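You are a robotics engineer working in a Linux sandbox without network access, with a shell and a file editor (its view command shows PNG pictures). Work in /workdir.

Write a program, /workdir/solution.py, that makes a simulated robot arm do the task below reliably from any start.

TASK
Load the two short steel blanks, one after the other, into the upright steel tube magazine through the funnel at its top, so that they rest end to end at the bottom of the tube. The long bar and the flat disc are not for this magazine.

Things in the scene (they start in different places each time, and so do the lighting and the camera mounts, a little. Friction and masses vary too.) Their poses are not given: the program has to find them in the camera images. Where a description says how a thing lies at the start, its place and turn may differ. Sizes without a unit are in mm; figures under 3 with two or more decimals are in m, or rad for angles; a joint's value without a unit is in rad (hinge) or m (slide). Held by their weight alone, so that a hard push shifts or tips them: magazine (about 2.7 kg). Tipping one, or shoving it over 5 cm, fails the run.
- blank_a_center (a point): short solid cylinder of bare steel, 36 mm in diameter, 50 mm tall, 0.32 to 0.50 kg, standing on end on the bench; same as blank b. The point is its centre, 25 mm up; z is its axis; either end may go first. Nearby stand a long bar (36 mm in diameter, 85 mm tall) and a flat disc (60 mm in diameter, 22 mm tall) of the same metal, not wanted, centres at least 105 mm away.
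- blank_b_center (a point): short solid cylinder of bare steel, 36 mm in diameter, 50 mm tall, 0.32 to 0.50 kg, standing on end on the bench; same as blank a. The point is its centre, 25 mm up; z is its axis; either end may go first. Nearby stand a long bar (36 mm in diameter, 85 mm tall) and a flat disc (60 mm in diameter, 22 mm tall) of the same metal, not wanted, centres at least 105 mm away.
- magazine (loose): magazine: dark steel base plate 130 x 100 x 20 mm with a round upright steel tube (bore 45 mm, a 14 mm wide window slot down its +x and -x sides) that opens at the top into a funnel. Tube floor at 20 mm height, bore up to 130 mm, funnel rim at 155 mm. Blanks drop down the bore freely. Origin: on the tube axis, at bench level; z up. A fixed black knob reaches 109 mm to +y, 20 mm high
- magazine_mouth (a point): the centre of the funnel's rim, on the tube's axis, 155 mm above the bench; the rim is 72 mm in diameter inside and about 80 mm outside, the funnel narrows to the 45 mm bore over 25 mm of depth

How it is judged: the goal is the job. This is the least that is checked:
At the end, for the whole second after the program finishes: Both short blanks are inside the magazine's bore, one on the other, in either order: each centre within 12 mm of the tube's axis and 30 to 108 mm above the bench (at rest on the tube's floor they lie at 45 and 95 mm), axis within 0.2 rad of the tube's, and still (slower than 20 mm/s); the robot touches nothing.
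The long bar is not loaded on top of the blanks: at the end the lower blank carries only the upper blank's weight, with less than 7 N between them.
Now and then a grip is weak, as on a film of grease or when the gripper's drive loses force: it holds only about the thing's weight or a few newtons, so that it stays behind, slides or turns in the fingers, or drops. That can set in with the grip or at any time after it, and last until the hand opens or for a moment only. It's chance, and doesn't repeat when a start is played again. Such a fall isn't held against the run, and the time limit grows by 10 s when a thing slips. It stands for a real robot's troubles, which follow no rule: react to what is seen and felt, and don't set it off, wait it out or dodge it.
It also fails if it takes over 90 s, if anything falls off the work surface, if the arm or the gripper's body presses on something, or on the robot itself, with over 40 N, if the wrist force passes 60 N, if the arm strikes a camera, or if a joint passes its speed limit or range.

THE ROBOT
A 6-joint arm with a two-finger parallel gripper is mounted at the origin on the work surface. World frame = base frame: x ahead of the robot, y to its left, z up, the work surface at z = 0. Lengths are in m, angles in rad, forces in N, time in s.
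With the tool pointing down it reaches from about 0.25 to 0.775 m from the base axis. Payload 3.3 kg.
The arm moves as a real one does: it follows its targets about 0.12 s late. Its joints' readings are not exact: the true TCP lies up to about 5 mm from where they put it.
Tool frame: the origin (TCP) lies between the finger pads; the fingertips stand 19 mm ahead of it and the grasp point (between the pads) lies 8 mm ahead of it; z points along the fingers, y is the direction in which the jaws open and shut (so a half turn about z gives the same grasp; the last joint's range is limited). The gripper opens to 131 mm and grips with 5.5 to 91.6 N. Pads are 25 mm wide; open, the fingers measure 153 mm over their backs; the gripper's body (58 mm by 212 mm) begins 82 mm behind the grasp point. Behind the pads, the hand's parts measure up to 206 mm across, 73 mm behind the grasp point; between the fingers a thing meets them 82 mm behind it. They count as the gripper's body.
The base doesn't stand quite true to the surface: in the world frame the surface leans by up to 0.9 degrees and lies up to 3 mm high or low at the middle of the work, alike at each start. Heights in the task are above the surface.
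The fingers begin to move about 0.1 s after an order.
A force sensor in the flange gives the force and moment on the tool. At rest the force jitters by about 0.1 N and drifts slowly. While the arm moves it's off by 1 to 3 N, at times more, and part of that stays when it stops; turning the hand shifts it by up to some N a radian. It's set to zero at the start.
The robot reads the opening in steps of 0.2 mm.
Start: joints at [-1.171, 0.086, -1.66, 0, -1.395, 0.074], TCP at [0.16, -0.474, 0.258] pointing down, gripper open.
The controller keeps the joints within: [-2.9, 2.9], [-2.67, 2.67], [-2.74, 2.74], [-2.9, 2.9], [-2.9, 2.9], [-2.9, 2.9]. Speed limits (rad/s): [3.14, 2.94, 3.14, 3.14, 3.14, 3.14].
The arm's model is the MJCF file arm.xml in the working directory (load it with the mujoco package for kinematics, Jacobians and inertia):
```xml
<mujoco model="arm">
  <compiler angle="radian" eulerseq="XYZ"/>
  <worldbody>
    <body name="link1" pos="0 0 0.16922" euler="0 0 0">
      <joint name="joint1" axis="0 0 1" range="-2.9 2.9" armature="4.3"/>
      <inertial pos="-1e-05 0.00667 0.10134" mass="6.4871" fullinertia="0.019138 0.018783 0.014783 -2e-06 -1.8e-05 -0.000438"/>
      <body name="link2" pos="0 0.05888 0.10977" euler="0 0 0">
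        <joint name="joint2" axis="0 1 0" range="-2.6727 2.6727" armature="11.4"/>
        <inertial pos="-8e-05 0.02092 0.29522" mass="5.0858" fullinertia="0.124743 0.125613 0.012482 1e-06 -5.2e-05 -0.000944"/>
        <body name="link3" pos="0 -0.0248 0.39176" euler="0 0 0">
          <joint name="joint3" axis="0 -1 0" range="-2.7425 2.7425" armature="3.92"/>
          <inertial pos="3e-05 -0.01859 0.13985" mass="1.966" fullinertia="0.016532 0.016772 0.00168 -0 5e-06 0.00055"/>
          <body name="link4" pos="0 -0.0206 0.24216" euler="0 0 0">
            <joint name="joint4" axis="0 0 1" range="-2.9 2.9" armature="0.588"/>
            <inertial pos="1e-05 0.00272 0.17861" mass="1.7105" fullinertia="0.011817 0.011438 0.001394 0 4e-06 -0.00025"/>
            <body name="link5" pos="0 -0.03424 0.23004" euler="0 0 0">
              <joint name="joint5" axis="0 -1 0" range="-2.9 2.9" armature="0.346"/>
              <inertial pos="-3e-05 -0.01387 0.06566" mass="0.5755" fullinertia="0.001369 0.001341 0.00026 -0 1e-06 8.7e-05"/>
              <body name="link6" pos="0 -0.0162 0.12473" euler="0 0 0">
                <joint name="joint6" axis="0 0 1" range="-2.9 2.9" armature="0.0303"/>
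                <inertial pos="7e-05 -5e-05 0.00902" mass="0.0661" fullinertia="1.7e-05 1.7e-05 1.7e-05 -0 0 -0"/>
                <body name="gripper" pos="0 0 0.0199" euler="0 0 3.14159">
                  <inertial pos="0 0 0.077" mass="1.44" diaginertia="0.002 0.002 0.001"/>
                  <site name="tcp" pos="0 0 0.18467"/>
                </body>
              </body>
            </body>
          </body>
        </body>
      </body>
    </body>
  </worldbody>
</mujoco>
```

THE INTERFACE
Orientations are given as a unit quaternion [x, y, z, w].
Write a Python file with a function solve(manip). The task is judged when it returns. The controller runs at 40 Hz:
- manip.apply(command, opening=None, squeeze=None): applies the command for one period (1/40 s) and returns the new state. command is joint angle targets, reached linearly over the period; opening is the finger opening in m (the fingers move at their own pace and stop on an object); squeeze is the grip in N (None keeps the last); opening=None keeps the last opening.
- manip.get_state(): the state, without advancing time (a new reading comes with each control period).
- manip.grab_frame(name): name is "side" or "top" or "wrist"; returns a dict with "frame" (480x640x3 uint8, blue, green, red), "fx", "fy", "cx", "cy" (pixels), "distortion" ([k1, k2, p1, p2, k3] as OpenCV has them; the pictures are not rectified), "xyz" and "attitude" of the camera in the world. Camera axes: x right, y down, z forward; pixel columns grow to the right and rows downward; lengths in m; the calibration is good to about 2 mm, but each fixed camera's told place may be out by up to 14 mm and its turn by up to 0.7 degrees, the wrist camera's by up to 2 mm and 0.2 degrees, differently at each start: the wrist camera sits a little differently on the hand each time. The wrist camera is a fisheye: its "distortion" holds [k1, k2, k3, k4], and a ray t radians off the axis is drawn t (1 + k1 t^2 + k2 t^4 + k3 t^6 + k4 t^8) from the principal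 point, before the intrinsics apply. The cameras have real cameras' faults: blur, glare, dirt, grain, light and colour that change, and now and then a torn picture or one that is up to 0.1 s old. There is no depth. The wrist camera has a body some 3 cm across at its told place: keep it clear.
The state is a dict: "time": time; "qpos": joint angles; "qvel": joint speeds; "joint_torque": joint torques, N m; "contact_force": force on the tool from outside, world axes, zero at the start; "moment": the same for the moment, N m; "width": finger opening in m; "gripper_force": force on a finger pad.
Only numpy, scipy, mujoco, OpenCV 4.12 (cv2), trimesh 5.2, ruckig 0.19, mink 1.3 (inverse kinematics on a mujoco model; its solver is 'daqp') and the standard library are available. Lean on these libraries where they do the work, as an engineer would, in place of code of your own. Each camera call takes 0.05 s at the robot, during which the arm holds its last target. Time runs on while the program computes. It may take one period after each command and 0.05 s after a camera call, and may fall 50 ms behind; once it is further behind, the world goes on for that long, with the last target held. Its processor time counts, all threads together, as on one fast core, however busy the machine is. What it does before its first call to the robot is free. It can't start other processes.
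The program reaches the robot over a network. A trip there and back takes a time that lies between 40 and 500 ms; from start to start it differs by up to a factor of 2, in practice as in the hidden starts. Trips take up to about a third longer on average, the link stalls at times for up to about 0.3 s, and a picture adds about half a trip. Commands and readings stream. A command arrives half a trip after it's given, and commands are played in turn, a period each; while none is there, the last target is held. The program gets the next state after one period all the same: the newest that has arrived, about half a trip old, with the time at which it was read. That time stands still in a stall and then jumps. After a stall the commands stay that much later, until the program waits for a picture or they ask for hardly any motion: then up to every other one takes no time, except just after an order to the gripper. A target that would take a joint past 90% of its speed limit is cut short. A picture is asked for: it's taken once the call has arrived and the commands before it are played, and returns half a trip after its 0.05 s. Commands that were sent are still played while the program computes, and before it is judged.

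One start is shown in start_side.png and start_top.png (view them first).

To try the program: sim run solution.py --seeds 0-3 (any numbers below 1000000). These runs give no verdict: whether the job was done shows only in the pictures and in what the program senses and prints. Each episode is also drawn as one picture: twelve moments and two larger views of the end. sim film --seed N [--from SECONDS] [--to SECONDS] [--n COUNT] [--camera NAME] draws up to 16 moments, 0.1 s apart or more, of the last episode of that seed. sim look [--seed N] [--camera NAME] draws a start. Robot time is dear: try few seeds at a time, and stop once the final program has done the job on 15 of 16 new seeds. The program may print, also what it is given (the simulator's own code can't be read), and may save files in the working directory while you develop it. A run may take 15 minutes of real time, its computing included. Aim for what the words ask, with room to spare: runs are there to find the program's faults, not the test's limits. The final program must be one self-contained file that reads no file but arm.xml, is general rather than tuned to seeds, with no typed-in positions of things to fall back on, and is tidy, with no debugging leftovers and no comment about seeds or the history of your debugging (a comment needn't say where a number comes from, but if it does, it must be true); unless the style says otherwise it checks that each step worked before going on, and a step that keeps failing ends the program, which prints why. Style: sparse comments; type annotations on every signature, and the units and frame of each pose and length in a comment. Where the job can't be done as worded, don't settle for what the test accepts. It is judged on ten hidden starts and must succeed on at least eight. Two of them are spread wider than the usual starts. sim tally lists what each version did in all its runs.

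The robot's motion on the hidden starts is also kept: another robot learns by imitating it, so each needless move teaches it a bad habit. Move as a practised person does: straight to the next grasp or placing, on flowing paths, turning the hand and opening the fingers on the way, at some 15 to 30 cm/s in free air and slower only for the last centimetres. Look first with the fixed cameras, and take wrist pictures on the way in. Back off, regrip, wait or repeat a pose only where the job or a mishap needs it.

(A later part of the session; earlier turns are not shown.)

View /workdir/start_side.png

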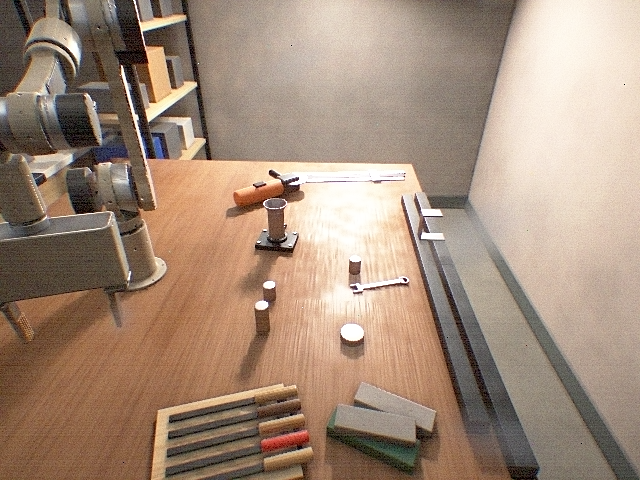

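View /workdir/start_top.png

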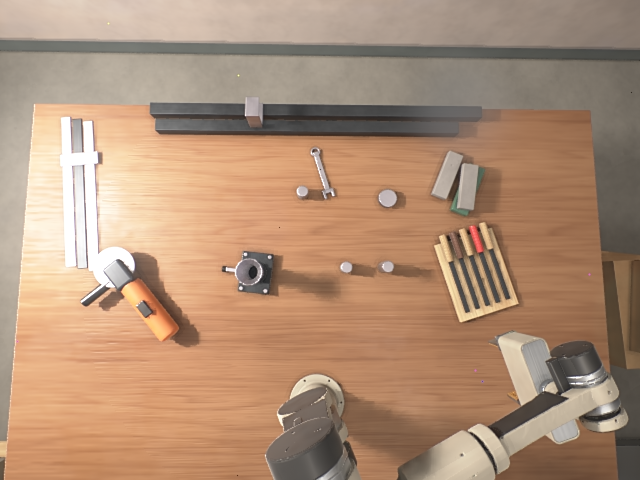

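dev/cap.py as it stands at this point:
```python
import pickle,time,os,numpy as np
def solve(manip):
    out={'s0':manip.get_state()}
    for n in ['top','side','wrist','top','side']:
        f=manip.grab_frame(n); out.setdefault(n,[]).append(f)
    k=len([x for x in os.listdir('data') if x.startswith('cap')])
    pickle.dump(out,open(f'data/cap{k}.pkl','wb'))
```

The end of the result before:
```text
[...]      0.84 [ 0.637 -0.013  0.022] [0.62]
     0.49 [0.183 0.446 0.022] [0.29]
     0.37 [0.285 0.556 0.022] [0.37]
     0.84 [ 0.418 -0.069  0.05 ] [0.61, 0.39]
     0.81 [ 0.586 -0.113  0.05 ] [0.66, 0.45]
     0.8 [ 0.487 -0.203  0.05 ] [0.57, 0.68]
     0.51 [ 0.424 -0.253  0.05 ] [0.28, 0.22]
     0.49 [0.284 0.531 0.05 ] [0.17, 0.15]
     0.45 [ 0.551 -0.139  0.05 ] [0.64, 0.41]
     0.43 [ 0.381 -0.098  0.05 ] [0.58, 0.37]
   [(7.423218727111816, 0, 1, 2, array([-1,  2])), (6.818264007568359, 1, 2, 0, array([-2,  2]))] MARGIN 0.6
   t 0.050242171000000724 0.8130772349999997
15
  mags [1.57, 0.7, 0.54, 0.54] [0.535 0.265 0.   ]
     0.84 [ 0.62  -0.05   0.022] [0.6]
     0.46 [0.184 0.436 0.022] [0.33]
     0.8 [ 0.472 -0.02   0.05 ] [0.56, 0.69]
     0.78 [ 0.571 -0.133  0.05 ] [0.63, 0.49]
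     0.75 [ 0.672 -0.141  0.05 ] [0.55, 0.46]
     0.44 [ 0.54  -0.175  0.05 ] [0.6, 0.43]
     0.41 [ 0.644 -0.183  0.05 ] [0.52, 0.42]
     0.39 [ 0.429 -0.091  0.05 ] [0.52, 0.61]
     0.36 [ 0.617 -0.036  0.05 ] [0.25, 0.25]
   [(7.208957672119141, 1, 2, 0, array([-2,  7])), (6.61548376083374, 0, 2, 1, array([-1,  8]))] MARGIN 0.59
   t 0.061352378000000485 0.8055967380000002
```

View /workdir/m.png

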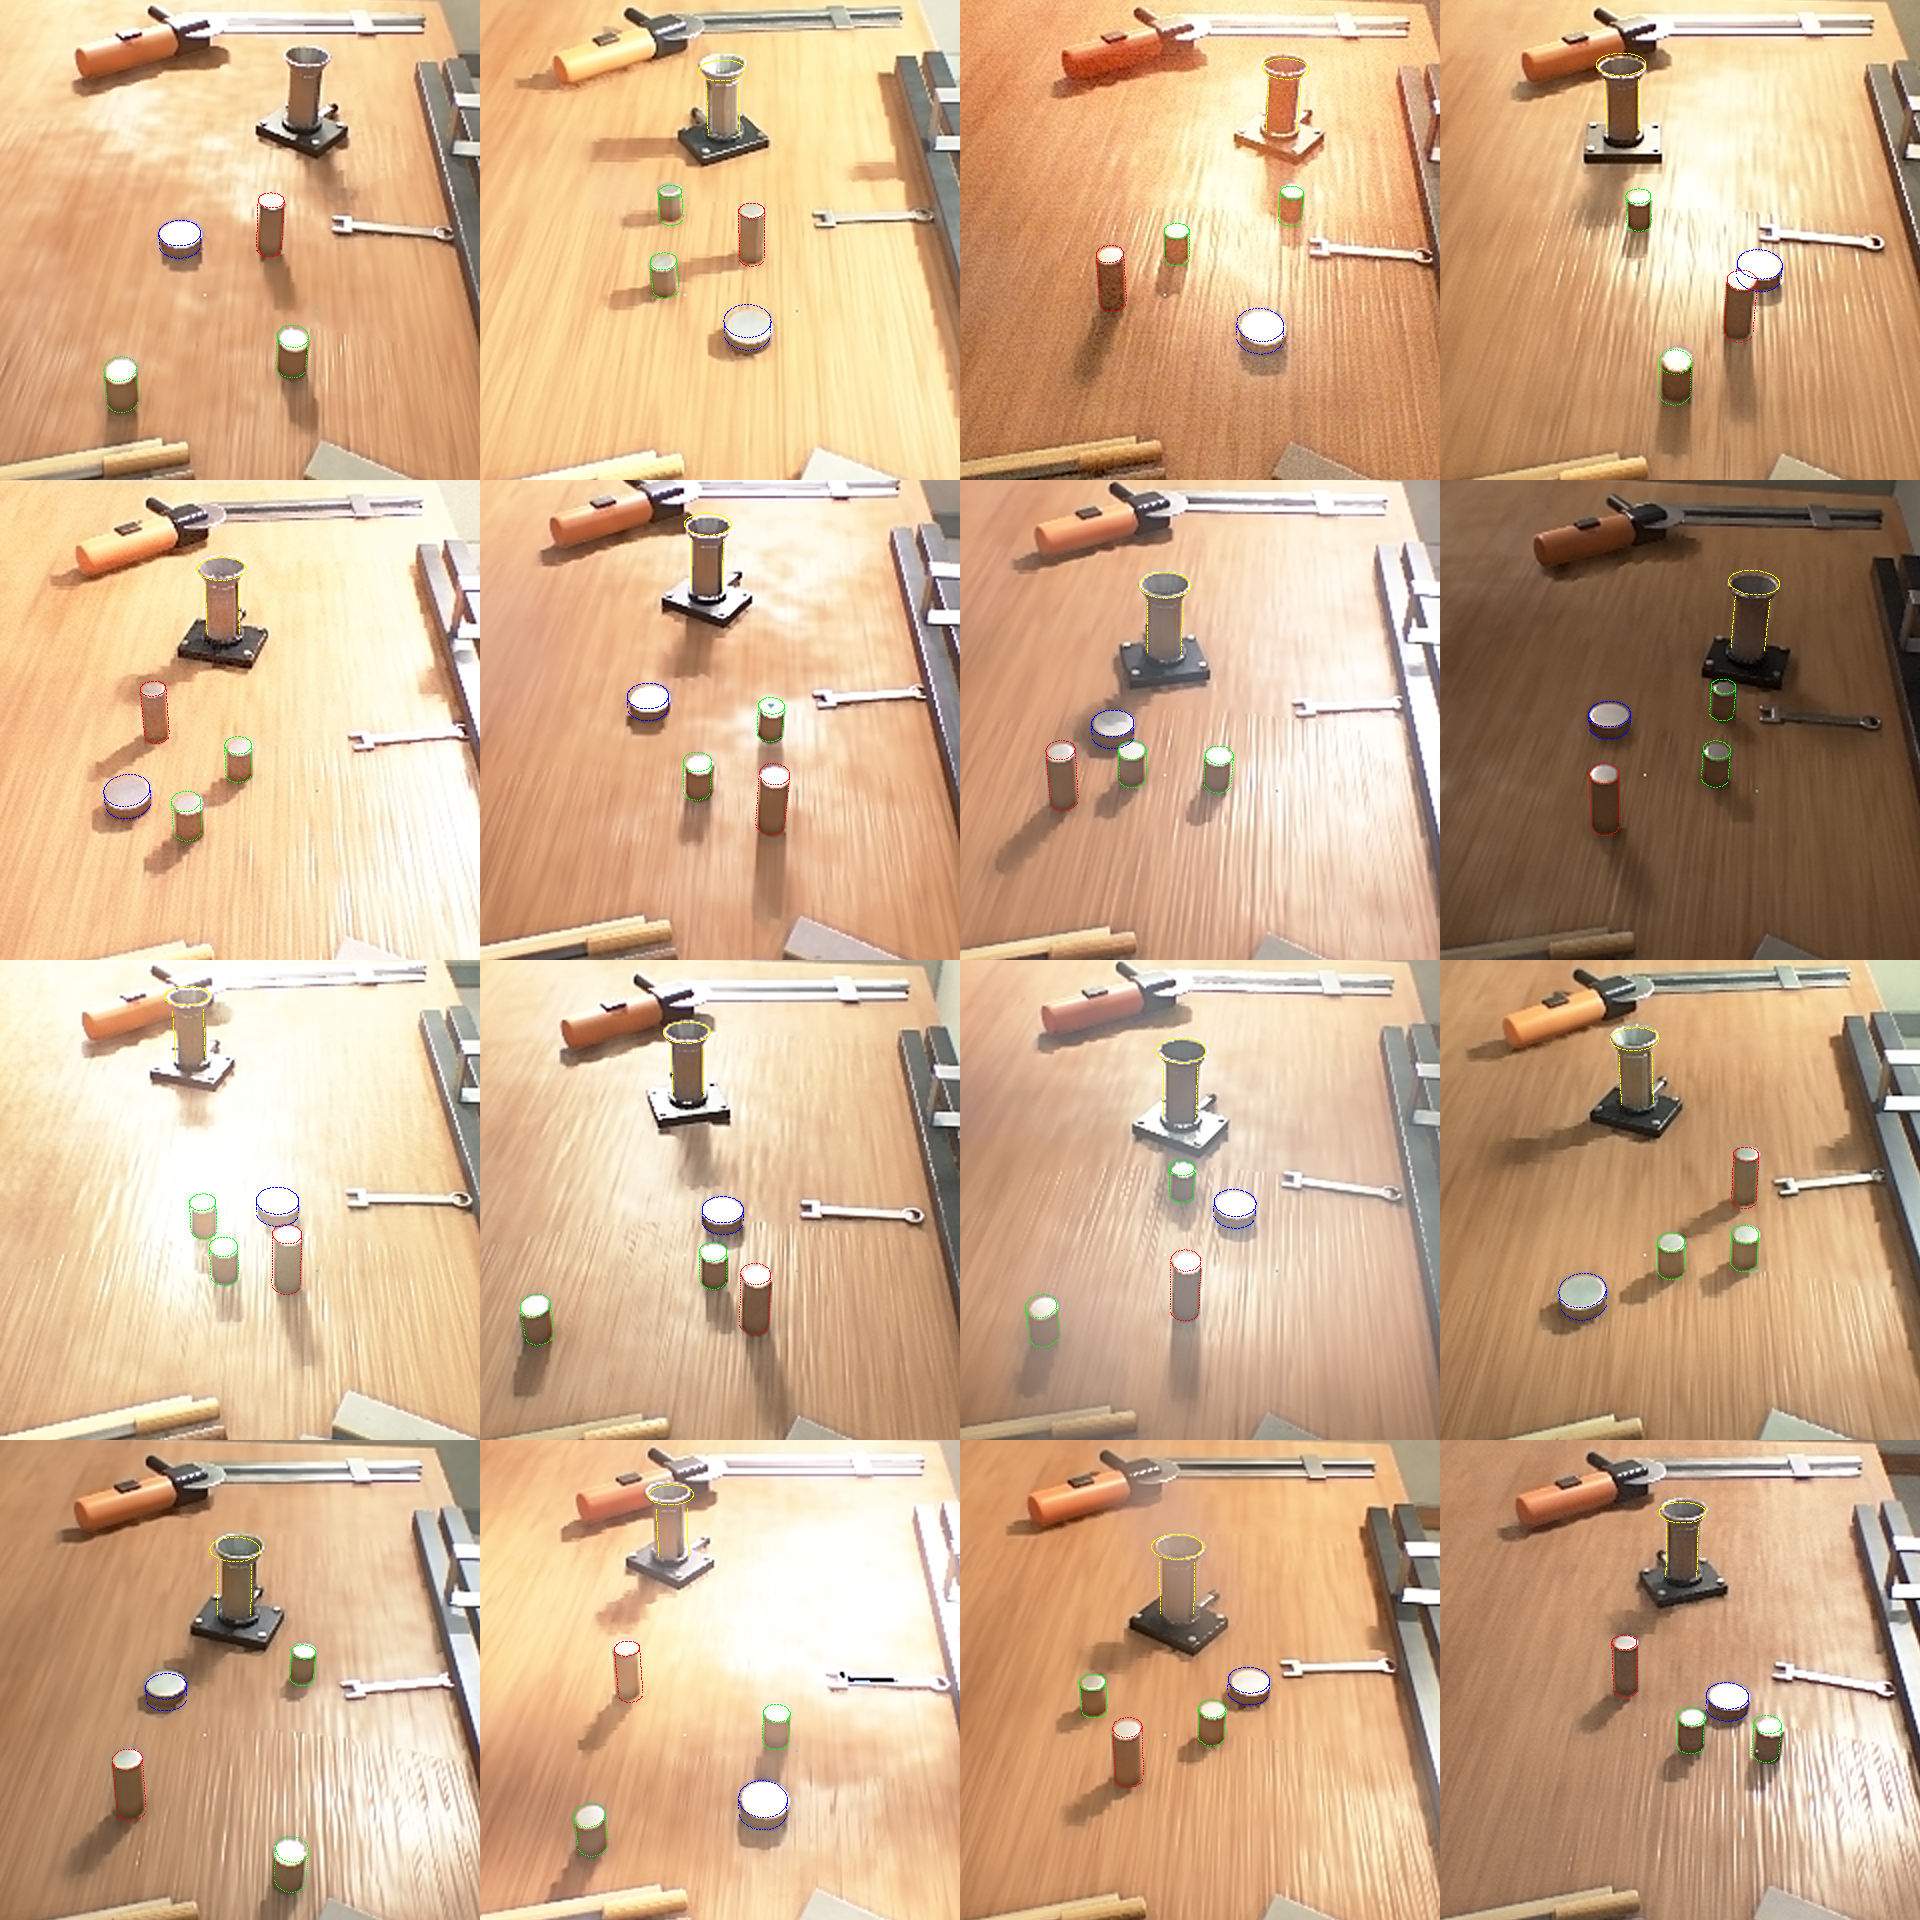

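```bash
cd /workdir; cat > solution.py <<'E'
"""Load the two short blanks into the tube magazine.

Lengths are in m, angles in rad, forces in N, and all is in the world frame unless noted.
A hand pose is [x, y, z, yaw, tilt]: the grasp point, the turn about the vertical, and the
lean about the jaws' closing axis, which stays level (tilt 0 points straight down).
"""
from __future__ import annotations

import itertools
from dataclasses import dataclass, field
from typing import Any, Callable

import cv2
import mink
import mujoco
import numpy as np
import ruckig
from scipy.interpolate import BPoly, CubicSpline
from scipy.spatial.transform import Rotation

Array = np.ndarray
Shape = tuple[float, float]  # a cylinder's radius and length, m
Outline = tuple[Array, Array]  # points (m) and unit tangents, world frame

UP = np.array([0.0, 0.0, 1.0])
PERIOD = 0.025  # s

BLANK: Shape = (0.018, 0.050)
BAR: Shape = (0.018, 0.085)
DISC: Shape = (0.030, 0.022)
RIM_HEIGHT = 0.155  # m above the bench
RIM_RADIUS = 0.040  # m, outside
TUBE_RADIUS = 0.027  # m, outside
PLATE = np.array([0.065, 0.050, 0.020])  # half length, half width and height, m

GRASP_AHEAD = 0.008  # m from the TCP to the grasp point, along tool z
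TIP_AHEAD = 0.011  # m from the grasp point to the fingertips, along tool z
PAD_HALF = 0.0125  # m, along tool x
GRIP_DEPTH = 0.013  # m from a blank's upper end to the grasp point
OPEN = 0.066  # m between the pads on the way to a blank
RELEASE = 0.048  # m between the pads over the funnel
SQUEEZE = 40.0  # N
SPEED = 0.28  # m/s in free air
CREEP = 0.07  # m/s on arriving at a grasp or in the funnel


class Failure(Exception):
    """The job cannot go on."""


# ---------------------------------------------------------------- outlines

def unit(v: Array) -> Array:
    return v / (np.linalg.norm(v, axis=-1, keepdims=True) + 1e-12)


def join(*parts: Outline) -> Outline:
    return np.vstack([p[0] for p in parts]), np.vstack([p[1] for p in parts])


def segment(a: Array, b: Array, step: float = 0.002) -> Outline:
    count = max(2, int(np.linalg.norm(b - a) / step))
    return np.linspace(a, b, count + 2)[1:-1], np.tile(unit(b - a), (count, 1))


def circle(centre: Array, axis: Array, radius: float, eye: Array, whole: bool = True) -> Outline:
    """A circle, or only its side towards the eye."""
    u = unit(np.cross(axis, np.cross(eye - centre, axis)))
    v = np.cross(axis, u)
    span = np.pi * (1.0 if whole else 0.42)
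    a = np.linspace(-span, span, int(span * radius / 0.001), endpoint=False)[:, None]
    return centre + radius * (np.cos(a) * u + np.sin(a) * v), np.cos(a) * v - np.sin(a) * u


def flanks(a: Array, b: Array, radius: float, eye: Array) -> Outline:
    """The two straight silhouette lines of the cylinder from a to b."""
    axis = unit(b - a)
    out = np.cross(axis, np.cross(eye - a, axis))
    cos = min(radius / np.linalg.norm(out), 1.0)
    step = 0.002 * np.linalg.norm(eye - a) / np.linalg.norm(out)
    shifts = [radius * (cos * unit(out) + s * np.sqrt(1 - cos**2) * np.cross(axis, unit(out)))
              for s in (-1, 1)]
    return join(*(segment(a + s, b + s, step) for s in shifts))


def cylinder(centre: Array, shape: Shape, eye: Array, axis: Array = UP) -> Outline:
    radius, length = shape
    axis = axis if axis @ (eye - centre) > 0 else -axis
    near, far = centre + axis * length / 2, centre - axis * length / 2
    return join(circle(near, axis, radius, eye, axis @ (eye - near) > 0),
                circle(far, axis, radius, eye, False), flanks(far, near, radius, eye))


def rim(mouth: Array, eye: Array) -> Outline:
    return circle(mouth, UP, RIM_RADIUS - 0.001, eye)


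def tube(mouth: Array, eye: Array) -> Outline:
    return join(rim(mouth, eye), flanks(mouth - 0.125 * UP, mouth - 0.025 * UP, TUBE_RADIUS, eye))


def plate(mouth: Array, yaw: float) -> Outline:
    signs = np.array([[1, 1, 1], [-1, 1, 1], [-1, -1, 1], [1, -1, 1]])
    corners = mouth - RIM_HEIGHT * UP + Rotation.from_euler("z", yaw).apply(signs * PLATE)
    return join(*(segment(corners[i - 1], corners[i], 0.004) for i in range(4)))


# ---------------------------------------------------------------- pictures

class View:
    """A calibrated picture with a field of edge directions that ignores exposure."""

    def __init__(self, shot: dict[str, Any]) -> None:
        self.matrix = np.array([[shot["fx"], 0, shot["cx"]], [0, shot["fy"], shot["cy"]], [0, 0, 1]])
        self.distortion = np.array(shot["distortion"], float)
        self.lens = cv2.fisheye if len(self.distortion) == 4 else cv2
        self.eye = np.array(shot["xyz"], float)
        self.axes = Rotation.from_quat(shot["attitude"]).as_matrix()
        opponent = np.float32([[0.3, 0.4, 0.3], [0.9, 0.0, -0.9], [-0.3, 0.6, -0.3]])
        self.colour = cv2.transform(cv2.GaussianBlur(np.float32(shot["frame"]), (0, 0), 0.8), opponent)
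        gx = cv2.Sobel(self.colour, cv2.CV_32F, 1, 0, scale=1 / 8)
        gy = cv2.Sobel(self.colour, cv2.CV_32F, 0, 1, scale=1 / 8)
        xx, yy, xy = (cv2.transform(a * b, np.ones((1, 3))) for a, b in ((gx, gx), (gy, gy), (gx, gy)))
        scale = xx + yy + 1.5 * (cv2.blur(np.sqrt(xx + yy), (15, 15)) ** 2 + 1)
        self.tensor = cv2.merge([xx - yy, 2 * xy])
        self.edges = cv2.merge([(xx - yy) / scale, 2 * xy / scale])

    def project(self, points: Array) -> Array:
        local = ((points - self.eye) @ self.axes).reshape(-1, 1, 3)
        zero = np.zeros(3)
        return self.lens.projectPoints(local, zero, zero, self.matrix, self.distortion)[0].reshape(-1, 2)

    def shifted(self, point: Array, pixels: Array, height: float | None = None) -> Array:
        """The point, at the same or the given height, that is seen so many pixels further."""
        pixel = (self.project(point) + pixels).reshape(1, 1, 2)
        ray = self.axes @ np.append(self.lens.undistortPoints(pixel, self.matrix, self.distortion), 1)
        return self.eye + ray * ((point[2] if height is None else height) - self.eye[2]) / ray[2]

    def trace(self, outline: Outline) -> tuple[Array, Array, Array]:
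        """The outline's pixels, their normals, and the normals at double angle."""
        points, tangents = outline
        pixels, ahead = np.split(self.project(np.vstack([points, points + 1e-4 * tangents])), 2)
        ny, nx = (unit(ahead - pixels) * [-1, 1]).T
        return pixels, np.c_[nx, ny], np.c_[nx**2 - ny**2, 2 * nx * ny]

    def match(self, outline: Outline, reach: int) -> Array:
        """Edge support, up to 1, for each shift of the outline by up to reach pixels."""
        pixels, _, doubled = self.trace(outline)
        corner = np.floor(pixels.min(0))
        cells = np.rint(pixels - corner).astype(int)
        size = cells.max(0) + 1
        kernel = np.zeros((size[1], size[0], 2), np.float32)
        np.add.at(kernel, (cells[:, 1], cells[:, 0]), doubled / len(cells))
        patch = cv2.warpAffine(self.edges, np.c_[np.eye(2), reach - corner],
                               (size + 2 * reach).tolist(), flags=cv2.INTER_NEAREST)
        return cv2.matchTemplate(patch, kernel, cv2.TM_CCORR)

    def fit(self, outline: Outline, pivot: Array, freedom: Array) -> Array:
        """The small rigid motion that lays the outline on the picture's edges.

        The result is a shift (m) and a turn about the pivot (rotation vector). Each row of
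        freedom is one such motion that is allowed, at the size to be expected.
        """
        points, tangents = outline
        moves = freedom[:, None, :3] + np.cross(freedom[:, None, 3:], points - pivot)
        amounts = np.zeros(len(freedom))
        for reach in (3.0, 2.0, 1.5, 1.5):
            moved = points + np.tensordot(amounts, moves, 1)
            pixels, normals, doubled = self.trace((moved, tangents))
            steps = np.arange(-reach, reach + 0.1, 0.25)
            probes = np.float32(pixels[:, None] + steps[:, None] * normals[:, None])
            strength, support = (np.einsum("ijk,ik->ij", cv2.remap(f, probes, None, cv2.INTER_CUBIC), doubled)
                                 for f in (self.tensor, self.edges))
            best = strength.argmax(1)
            offsets = steps[best]
            trust = support[np.arange(len(best)), best].clip(0) * (np.abs(offsets) < reach)
            flow = self.project(moved + 0.01 * moves).reshape(len(freedom), -1, 2) - pixels
            jacobian = 100 * np.einsum("kij,ij->ik", flow, normals)
            change = np.zeros(len(freedom))
            for _ in range(5):
                weights = trust / (1 + ((offsets - jacobian @ change) / 0.6) ** 2)
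                change = np.linalg.solve(jacobian.T * weights @ jacobian + np.eye(len(freedom)),
                                         jacobian.T * weights @ offsets - amounts)
            amounts += change
        return amounts @ freedom


def widen(score: Array, pixels: int) -> Array:
    return cv2.dilate(score, np.ones((2 * pixels + 1,) * 2, np.uint8))


def peaks(score: Array, count: int = 1) -> list[tuple[float, Array]]:
    """The best local maxima of a match, each with its shift in pixels."""
    rows, cols = np.nonzero(score >= widen(score, 6))
    order = np.argsort(-score[rows, cols])[:count]
    return [(float(score[rows[i], cols[i]]), np.array([cols[i], rows[i]]) - len(score) // 2) for i in order]


def reachable(point: Array) -> bool:
    return 0.22 < np.hypot(*point[:2]) < 0.80 and point[0] > 0


# ---------------------------------------------------------------- scene

@dataclass
class Blank:
    centre: Array  # m
    axis: Array = field(default_factory=UP.copy)


@dataclass
class Scene:
    mouth: Array  # centre of the funnel's rim, m
    blanks: list[Blank]  # those still on the bench
    bar: Array  # centre, m
    disc: Array  # centre, m

    def obstacles(self, skip: Blank | None = None) -> Array:
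        """Upright cylinders as rows of x, y, radius and top, in m."""
        rows = [[*self.mouth[:2], RIM_RADIUS, self.mouth[2]], [*self.mouth[:2], 0.082, PLATE[2]],
                [*self.bar[:2], *BAR], [*self.disc[:2], *DISC]]
        return np.array(rows + [[*b.centre[:2], *BLANK] for b in self.blanks if b is not skip])


def find_circles(top: View, radius: float, height: float, count: int) -> list[tuple[float, Array]]:
    """The best level circles within the arm's reach: score and centre."""
    anchor = top.shifted(top.eye + top.axes[:, 2], np.zeros(2), height)
    score = top.match(circle(anchor, UP, radius, top.eye), 190)
    found = [(s, top.shifted(anchor, shift)) for s, shift in peaks(score, 6 * count)]
    return [(s, p) for s, p in found if reachable(p)][:count]


def survey(top: View, side: View) -> Scene | None:
    """Find round tops from above, and tell them apart by their outlines from the side.

    The cameras' poses are inexact, so all side outlines share one unknown shift.
    """
    reach = 24

    def cylinders(shapes: list[Shape], count: int, taken: list[Array]) -> list[list[tuple[Array, Array]]]:
        options = []
        for score, point in find_circles(top, *shapes[0], count):
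            if all(np.linalg.norm((point - t)[:2]) > 0.06 for t in taken):
                centres = [top.shifted(point, np.zeros(2), h) - UP * h / 2 for _, h in shapes]
                options.append([(c, score + widen(side.match(cylinder(c, s, side.eye), reach), 1))
                                for c, s in zip(centres, shapes)])
        return options

    def strongest(options: list[tuple[Array, Array]]) -> list[tuple[Array, Array]]:
        return sorted(options, key=lambda option: -option[1].max())

    mouths = strongest([(p, s + widen(side.match(tube(p, side.eye), reach), 2))
                        for s, p in find_circles(top, RIM_RADIUS - 0.002, RIM_HEIGHT, 12)])[:3]
    yaws = np.linspace(0, np.pi, 15, endpoint=False)
    mouth, mouth_score = strongest([(p, s + max(top.match(plate(p, y), 3).max() for y in yaws))
                                    for p, s in mouths])[0]
    disc, disc_score = strongest([o[0] for o in cylinders([DISC], 6, [mouth])])[0]
    rods = cylinders([BLANK, BAR], 8, [mouth, disc])
    choices = [((mouth_score + disc_score + a[0][1] + b[0][1] + c[1][1]).max(), a[0][0], b[0][0], c[1][0])
               for a, b in itertools.combinations(rods, 2) for c in rods if c is not a and c is not b]
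    if not choices:
        return None
    score, first, second, bar = max(choices, key=lambda choice: choice[0])
    print("DBG survey", score, mouth_score.max(), [round(float(m[1].max()),2) for m in mouths])
    if score < 6.0 or mouth_score.max() < 1.0:
        return None
    return Scene(mouth, [Blank(first), Blank(second)], bar, disc)


def locate(view: View, outline: Callable[[Array], Outline], guess: Array, reach: int) -> tuple[float, Array]:
    """Search the wrist picture around the guess: edge support and place."""
    point = guess
    for pixels in (reach, 4):
        point = view.shifted(point, peaks(view.match(outline(point), pixels))[0][1])
    point = point + view.fit(outline(point), point, np.diag([0.01, 0.01, 0.002, 0, 0, 0])[:3])[:3]
    return float(view.match(outline(point), 1).max()), point


# ---------------------------------------------------------------- hand geometry

def hand_axes(pose: Array) -> Array:
    """The tool frame's rotation matrix for a hand pose, or one for each of many."""
    return Rotation.from_euler("ZY", pose[..., 3:] + [0, np.pi]).as_matrix()


def hand_points(opening: float) -> Array:
    """Points on the fingers, body and camera, in m from the grasp point along the tool axes."""
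    back = opening / 2 + 0.011
    fingers = itertools.product((-PAD_HALF, PAD_HALF), (-back, back), (TIP_AHEAD, -0.02, -0.05))
    body = itertools.product((-0.029, 0.029), np.linspace(-0.106, 0.106, 7), (-0.073, -0.12, -0.17))
    camera = itertools.product((-0.065, -0.1), (-0.02, 0.02), (-0.15,))
    return np.array([*fingers, *body, *camera])


def clearance(poses: Array, points: Array, obstacles: Array) -> Array:
    """For each hand pose, the least distance (m) from the hand's points to an obstacle."""
    world = (poses[:, None, :3] + points @ hand_axes(poses).transpose(0, 2, 1))[:, :, None]
    beside = np.linalg.norm(world[..., :2] - obstacles[:, :2], axis=-1) - obstacles[:, 2]
    return np.maximum(beside, world[..., 2] - obstacles[:, 3]).min(axis=(1, 2))


def curve(*controls: Array) -> Array:
    """Hand poses along the Bezier curve with these control poses."""
    return BPoly(np.array(controls)[:, None], [0, 1])(np.linspace(0, 1, 25))


def raised(pose: Array, height: float) -> Array:
    return pose + [0, 0, height, 0, 0]


def arch(start: Array, end: Array, points: Array, obstacles: Array, lift: float) -> Array:
    """The shortest flowing path that first rises by some lift (m) and clears the obstacles."""
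    margin = min(0.025, clearance(np.array([start, end]), points, obstacles).min() - 0.002)
    paths = [curve(start, raised(start, lift + a), raised(end, b), end)
             for a in (0, 0.04, 0.08, 0.14, 0.22, 0.32) for b in (0.01, 0.05, 0.1, 0.18)]
    paths.sort(key=lambda p: np.linalg.norm(np.diff(p[:, :3], axis=0), axis=1).sum())
    return next((p for p in paths if clearance(p, points, obstacles).min() >= margin), paths[-1])


def dive(start: Array, end: Array, straight: float) -> Array:
    """A path that lines up with the end early and runs down onto it from a height (m)."""
    return curve(start, raised(end, start[2] - end[2]), raised(end, straight), raised(end, straight), end)


# ---------------------------------------------------------------- arm

class Arm:
    def __init__(self, manip: Any) -> None:
        model = mujoco.MjModel.from_xml_path("arm.xml")
        self.model = mink.Configuration(model)
        self.task = mink.FrameTask("tcp", "site", position_cost=1.0, orientation_cost=0.3)
        self.manip = manip
        self.state = manip.get_state()
        self.joints = np.array(self.state["qpos"])
        self.model.update(self.joints)
        tcp = self.model.get_transform_frame_to_world("tcp", "site").as_matrix()
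        self.pose = np.r_[tcp[:3, 3] + GRASP_AHEAD * tcp[:3, 2], np.arctan2(-tcp[0, 1], tcp[1, 1]), 0.0]

    def solve(self, path: Array) -> Array | None:
        """Joint angles along a path that begins at the present pose, if the arm can follow it."""
        self.model.update(self.joints)
        joints = [self.joints]
        for pose, axes in zip(path[1:], hand_axes(path[1:])):
            self.task.set_target(mink.SE3.from_rotation_and_translation(
                mink.SO3.from_matrix(axes), pose[:3] - GRASP_AHEAD * axes[:, 2]))
            for _ in range(12):
                step = mink.solve_ik(self.model, [self.task], 1.0, "daqp", damping=1e-6, limits=[])
                self.model.integrate_inplace(step, 1.0)
                if np.abs(step).max() < 3e-3:
                    break
            else:
                return None
            joints.append(self.model.q)
        within = np.abs(joints) < self.model.model.jnt_range[:, 1] - 0.08
        return np.array(joints) if within.all() else None

    def send(self, joints: Array, opening: float | None = None) -> None:
        self.joints = joints
        self.state = self.manip.apply(joints, opening, SQUEEZE)

    def hold(self, seconds: float, opening: float | None = None) -> None:
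        for _ in range(round(seconds / PERIOD)):
            self.send(self.joints, opening)

    def follow(self, path: Array, creep: bool = False, opening: float | None = None) -> None:
        joints = self.solve(path)
        if joints is None:
            raise Failure(f"cannot reach {path[-1, :3].round(3)}")
        steps = np.linalg.norm(np.diff(path[:, :3], axis=0), axis=1)
        left = np.cumsum(steps[::-1])[::-1]
        speed = np.interp(left, [0.01, 0.06], [CREEP if creep else SPEED, SPEED])
        spans = np.hypot(steps / speed, np.abs(np.diff(joints, axis=0)).max(1) / 2.0) + 1e-4
        knots = np.r_[0, np.cumsum(spans)]
        spline = CubicSpline(knots, joints)
        for progress in ramp(knots[-1]):
            self.send(spline(progress), opening if progress > 0.1 else None)
        self.pose = path[-1]

    def look(self, camera: str) -> View:
        return View(self.manip.grab_frame(camera))


def ramp(distance: float) -> list[float]:
    """Jerk-limited progress from rest to rest, at a rate of at most 1, for each period."""
    request, motion = ruckig.InputParameter(1), ruckig.Trajectory(1)
    request.current_position, request.target_position = [0.0], [distance]
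    request.max_velocity, request.max_acceleration, request.max_jerk = [1.0], [4.0], [25.0]
    ruckig.Ruckig(1).calculate(request, motion)
    return [motion.at_time(t)[0][0] for t in np.arange(PERIOD, motion.duration + PERIOD, PERIOD)]


def solve(manip: Any) -> None:
    cv2.setNumThreads(1)
    arm = Arm(manip)
    scene = survey(arm.look("top"), arm.look("side"))
    print(scene, arm.pose)
    while scene.blanks:
        blank = min(scene.blanks, key=lambda b: np.linalg.norm(b.centre - arm.pose[:3]))
        pts = hand_points(OPEN)
        yaws = arm.pose[3] + np.arctan2(blank.centre[1], blank.centre[0]) - np.arctan2(arm.pose[1], arm.pose[0]) + np.linspace(-1.6, 1.6, 17)
        poses = np.array([[*blank.centre[:2], 0.037, y, 0] for y in yaws])
        cost = np.abs(yaws - yaws[8]) + 200 * (0.025 - clearance(poses, pts, scene.obstacles(blank))).clip(0)
        grasp = poses[cost.argmin()]
        arm.follow(arch(arm.pose, raised(grasp, 0.085), pts, scene.obstacles(), 0.0 if len(scene.blanks) == 2 else 0.06), opening=OPEN)
        arm.hold(0.1)
        view = arm.look("wrist")
        print("cam", (view.eye - arm.pose[:3]) @ hand_axes(arm.pose))
        s, c = locate(view, lambda p: cylinder(p, BLANK, view.eye), blank.centre, 35)
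        print("blank", s, c, c - blank.centre)
        scene.mouth[:2] += (c - blank.centre)[:2] * (len(scene.blanks) == 2)
        grasp[:3] = c + UP * (0.025 - GRIP_DEPTH)
        arm.follow(dive(arm.pose, grasp, 0.05), True)
        arm.hold(0.8, 0.0)
        scene.blanks.remove(blank) if False else None
        scene.blanks = [b for b in scene.blanks if b is not blank]
        yaw = arm.pose[3] + np.arctan2(scene.mouth[1], scene.mouth[0]) - np.arctan2(arm.pose[1], arm.pose[0])
        hover = np.r_[scene.mouth + UP * 0.072, yaw, 0]
        hover[:3] += 0.03 * hand_axes(hover)[:, 0]
        held = np.vstack([pts, [[0.018 * np.cos(a), 0.018 * np.sin(a), 0.037] for a in np.arange(8) * np.pi / 4]])
        arm.follow(arch(arm.pose, hover, held, scene.obstacles(), 0.14))
        arm.hold(0.1)
        view = arm.look("wrist")
        s, c = locate(view, lambda p: rim(p, view.eye), scene.mouth, 30)
        print("mouth", s, c, c - scene.mouth)
        scene.mouth = c
        arm.follow(dive(arm.pose, np.r_[c + UP * (TIP_AHEAD + 0.006), yaw, 0], 0.04), True)
        arm.hold(0.6, RELEASE)
        arm.look("wrist")
    arm.follow(curve(arm.pose, raised(arm.pose, 0.06)))
E
cat > dev/rec.py <<'E'

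import pickle as _pk, os as _os
class _Rec:
    def __init__(s,m): s.m=m; s.log=[]; s.shots=[]
    def get_state(s): return s.m.get_state()
    def apply(s,q,opening=None,squeeze=None):
        opening=_hook(s,q,opening)
        st=s.m.apply(q,opening,squeeze); s.log.append((np.array(q),opening,st)); return st
    def grab_frame(s,n):
        f=s.m.grab_frame(n); s.shots.append((n,len(s.log),f)); return f
def _hook(s,q,o): return o
_solve=solve
def solve(manip):
    r=_Rec(manip)
    try: _solve(r)
    finally:
        k=len([x for x in _os.listdir('data') if x.startswith('run')])
        _pk.dump((r.log,r.shots),open(f'data/run{k}.pkl','wb')); print('saved run',k)
E
python - <<'E'
import sys,pickle,time,cv2,numpy as np
sys.path.insert(0,'.')
from solution import *
cv2.setNumThreads(1)
for k in range(16):
    d=pickle.load(open(f'data/cap{k}.pkl','rb'))
    t=time.process_time(); s=survey(View(d['top'][0]),View(d['side'][0])); print(k,s and s.mouth.round(3),round(time.process_time()-t,2))
class M:
    def get_state(s): return d['s0']
a=Arm(M()); print(a.pose,(d['wrist'][0]['xyz']-a.pose[:3])@hand_axes(a.pose))
t=time.process_time(); p=arch(a.pose,np.array([.5,0,.12,0,0]),hand_points(OPEN),s.obstacles(),0);print(time.process_time()-t); print(a.solve(p)[[0,-1]],time.process_time()-t)
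E
```

```text
DBG survey 7.1755695 1.525229 [1.19, 0.9, 0.65]
0 [0.652 0.288 0.155] 0.54
DBG survey 6.9445915 1.5527359 [1.13, 0.78, 0.7]
1 [0.525 0.27  0.155] 0.49
DBG survey 6.913951 1.4960241 [1.15, 0.64, 0.53]
2 [0.628 0.272 0.155] 0.46
DBG survey 6.602672 1.604558 [1.23, 0.79, 0.66]
3 [0.425 0.224 0.155] 0.48
DBG survey 7.068495 1.5405244 [1.13, 0.69, 0.61]
4 [0.499 0.201 0.155] 0.48
DBG survey 6.8881917 1.5443088 [1.17, 0.63, 0.62]
5 [0.531 0.273 0.155] 0.49
DBG survey 7.01597 1.4447606 [1.1, 0.55, 0.5]
6 [0.508 0.121 0.155] 0.48
DBG survey 7.1752462 1.4968181 [1.08, 0.73, 0.72]
7 [0.626 0.154 0.155] 0.46
DBG survey 6.4803896 1.3754742 [1.04, 0.83, 0.79]
8 [0.427 0.33  0.155] 0.47
DBG survey 7.2609468 1.64559 [1.23, 0.66, 0.55]
9 [0.481 0.25  0.155] 0.47
DBG survey 7.272257 1.7090623 [1.2, 0.66, 0.63]
10 [0.509 0.161 0.155] 0.47
DBG survey 7.2379093 1.5029912 [1.1, 0.71, 0.65]
11 [0.474 0.226 0.155] 0.47
DBG survey 7.053634 1.4541907 [1.08, 0.75, 0.73]
12 [0.548 0.155 0.155] 0.47
DBG survey 7.1091537 1.3120391 [0.92, 0.58, 0.56]
13 [0.389 0.303 0.155] 0.49
DBG survey 7.348216 1.5584632 [1.16, 0.56, 0.51]
14 [0.518 0.138 0.155] 0.53
DBG survey 7.2224817 1.5953192 [1.18, 0.78, 0.6]
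15 [0.535 0.264 0.155] 0.48
[ 0.15997991 -0.4734723   0.24906816  1.8965687   0.        ] [ 0.08210738  0.01218278 -0.17221487]
0.0070114729999986025
Traceback (most recent call last):
  File "<stdin>", line 11, in <module>
TypeError: 'NoneType' object is not subscriptable
```

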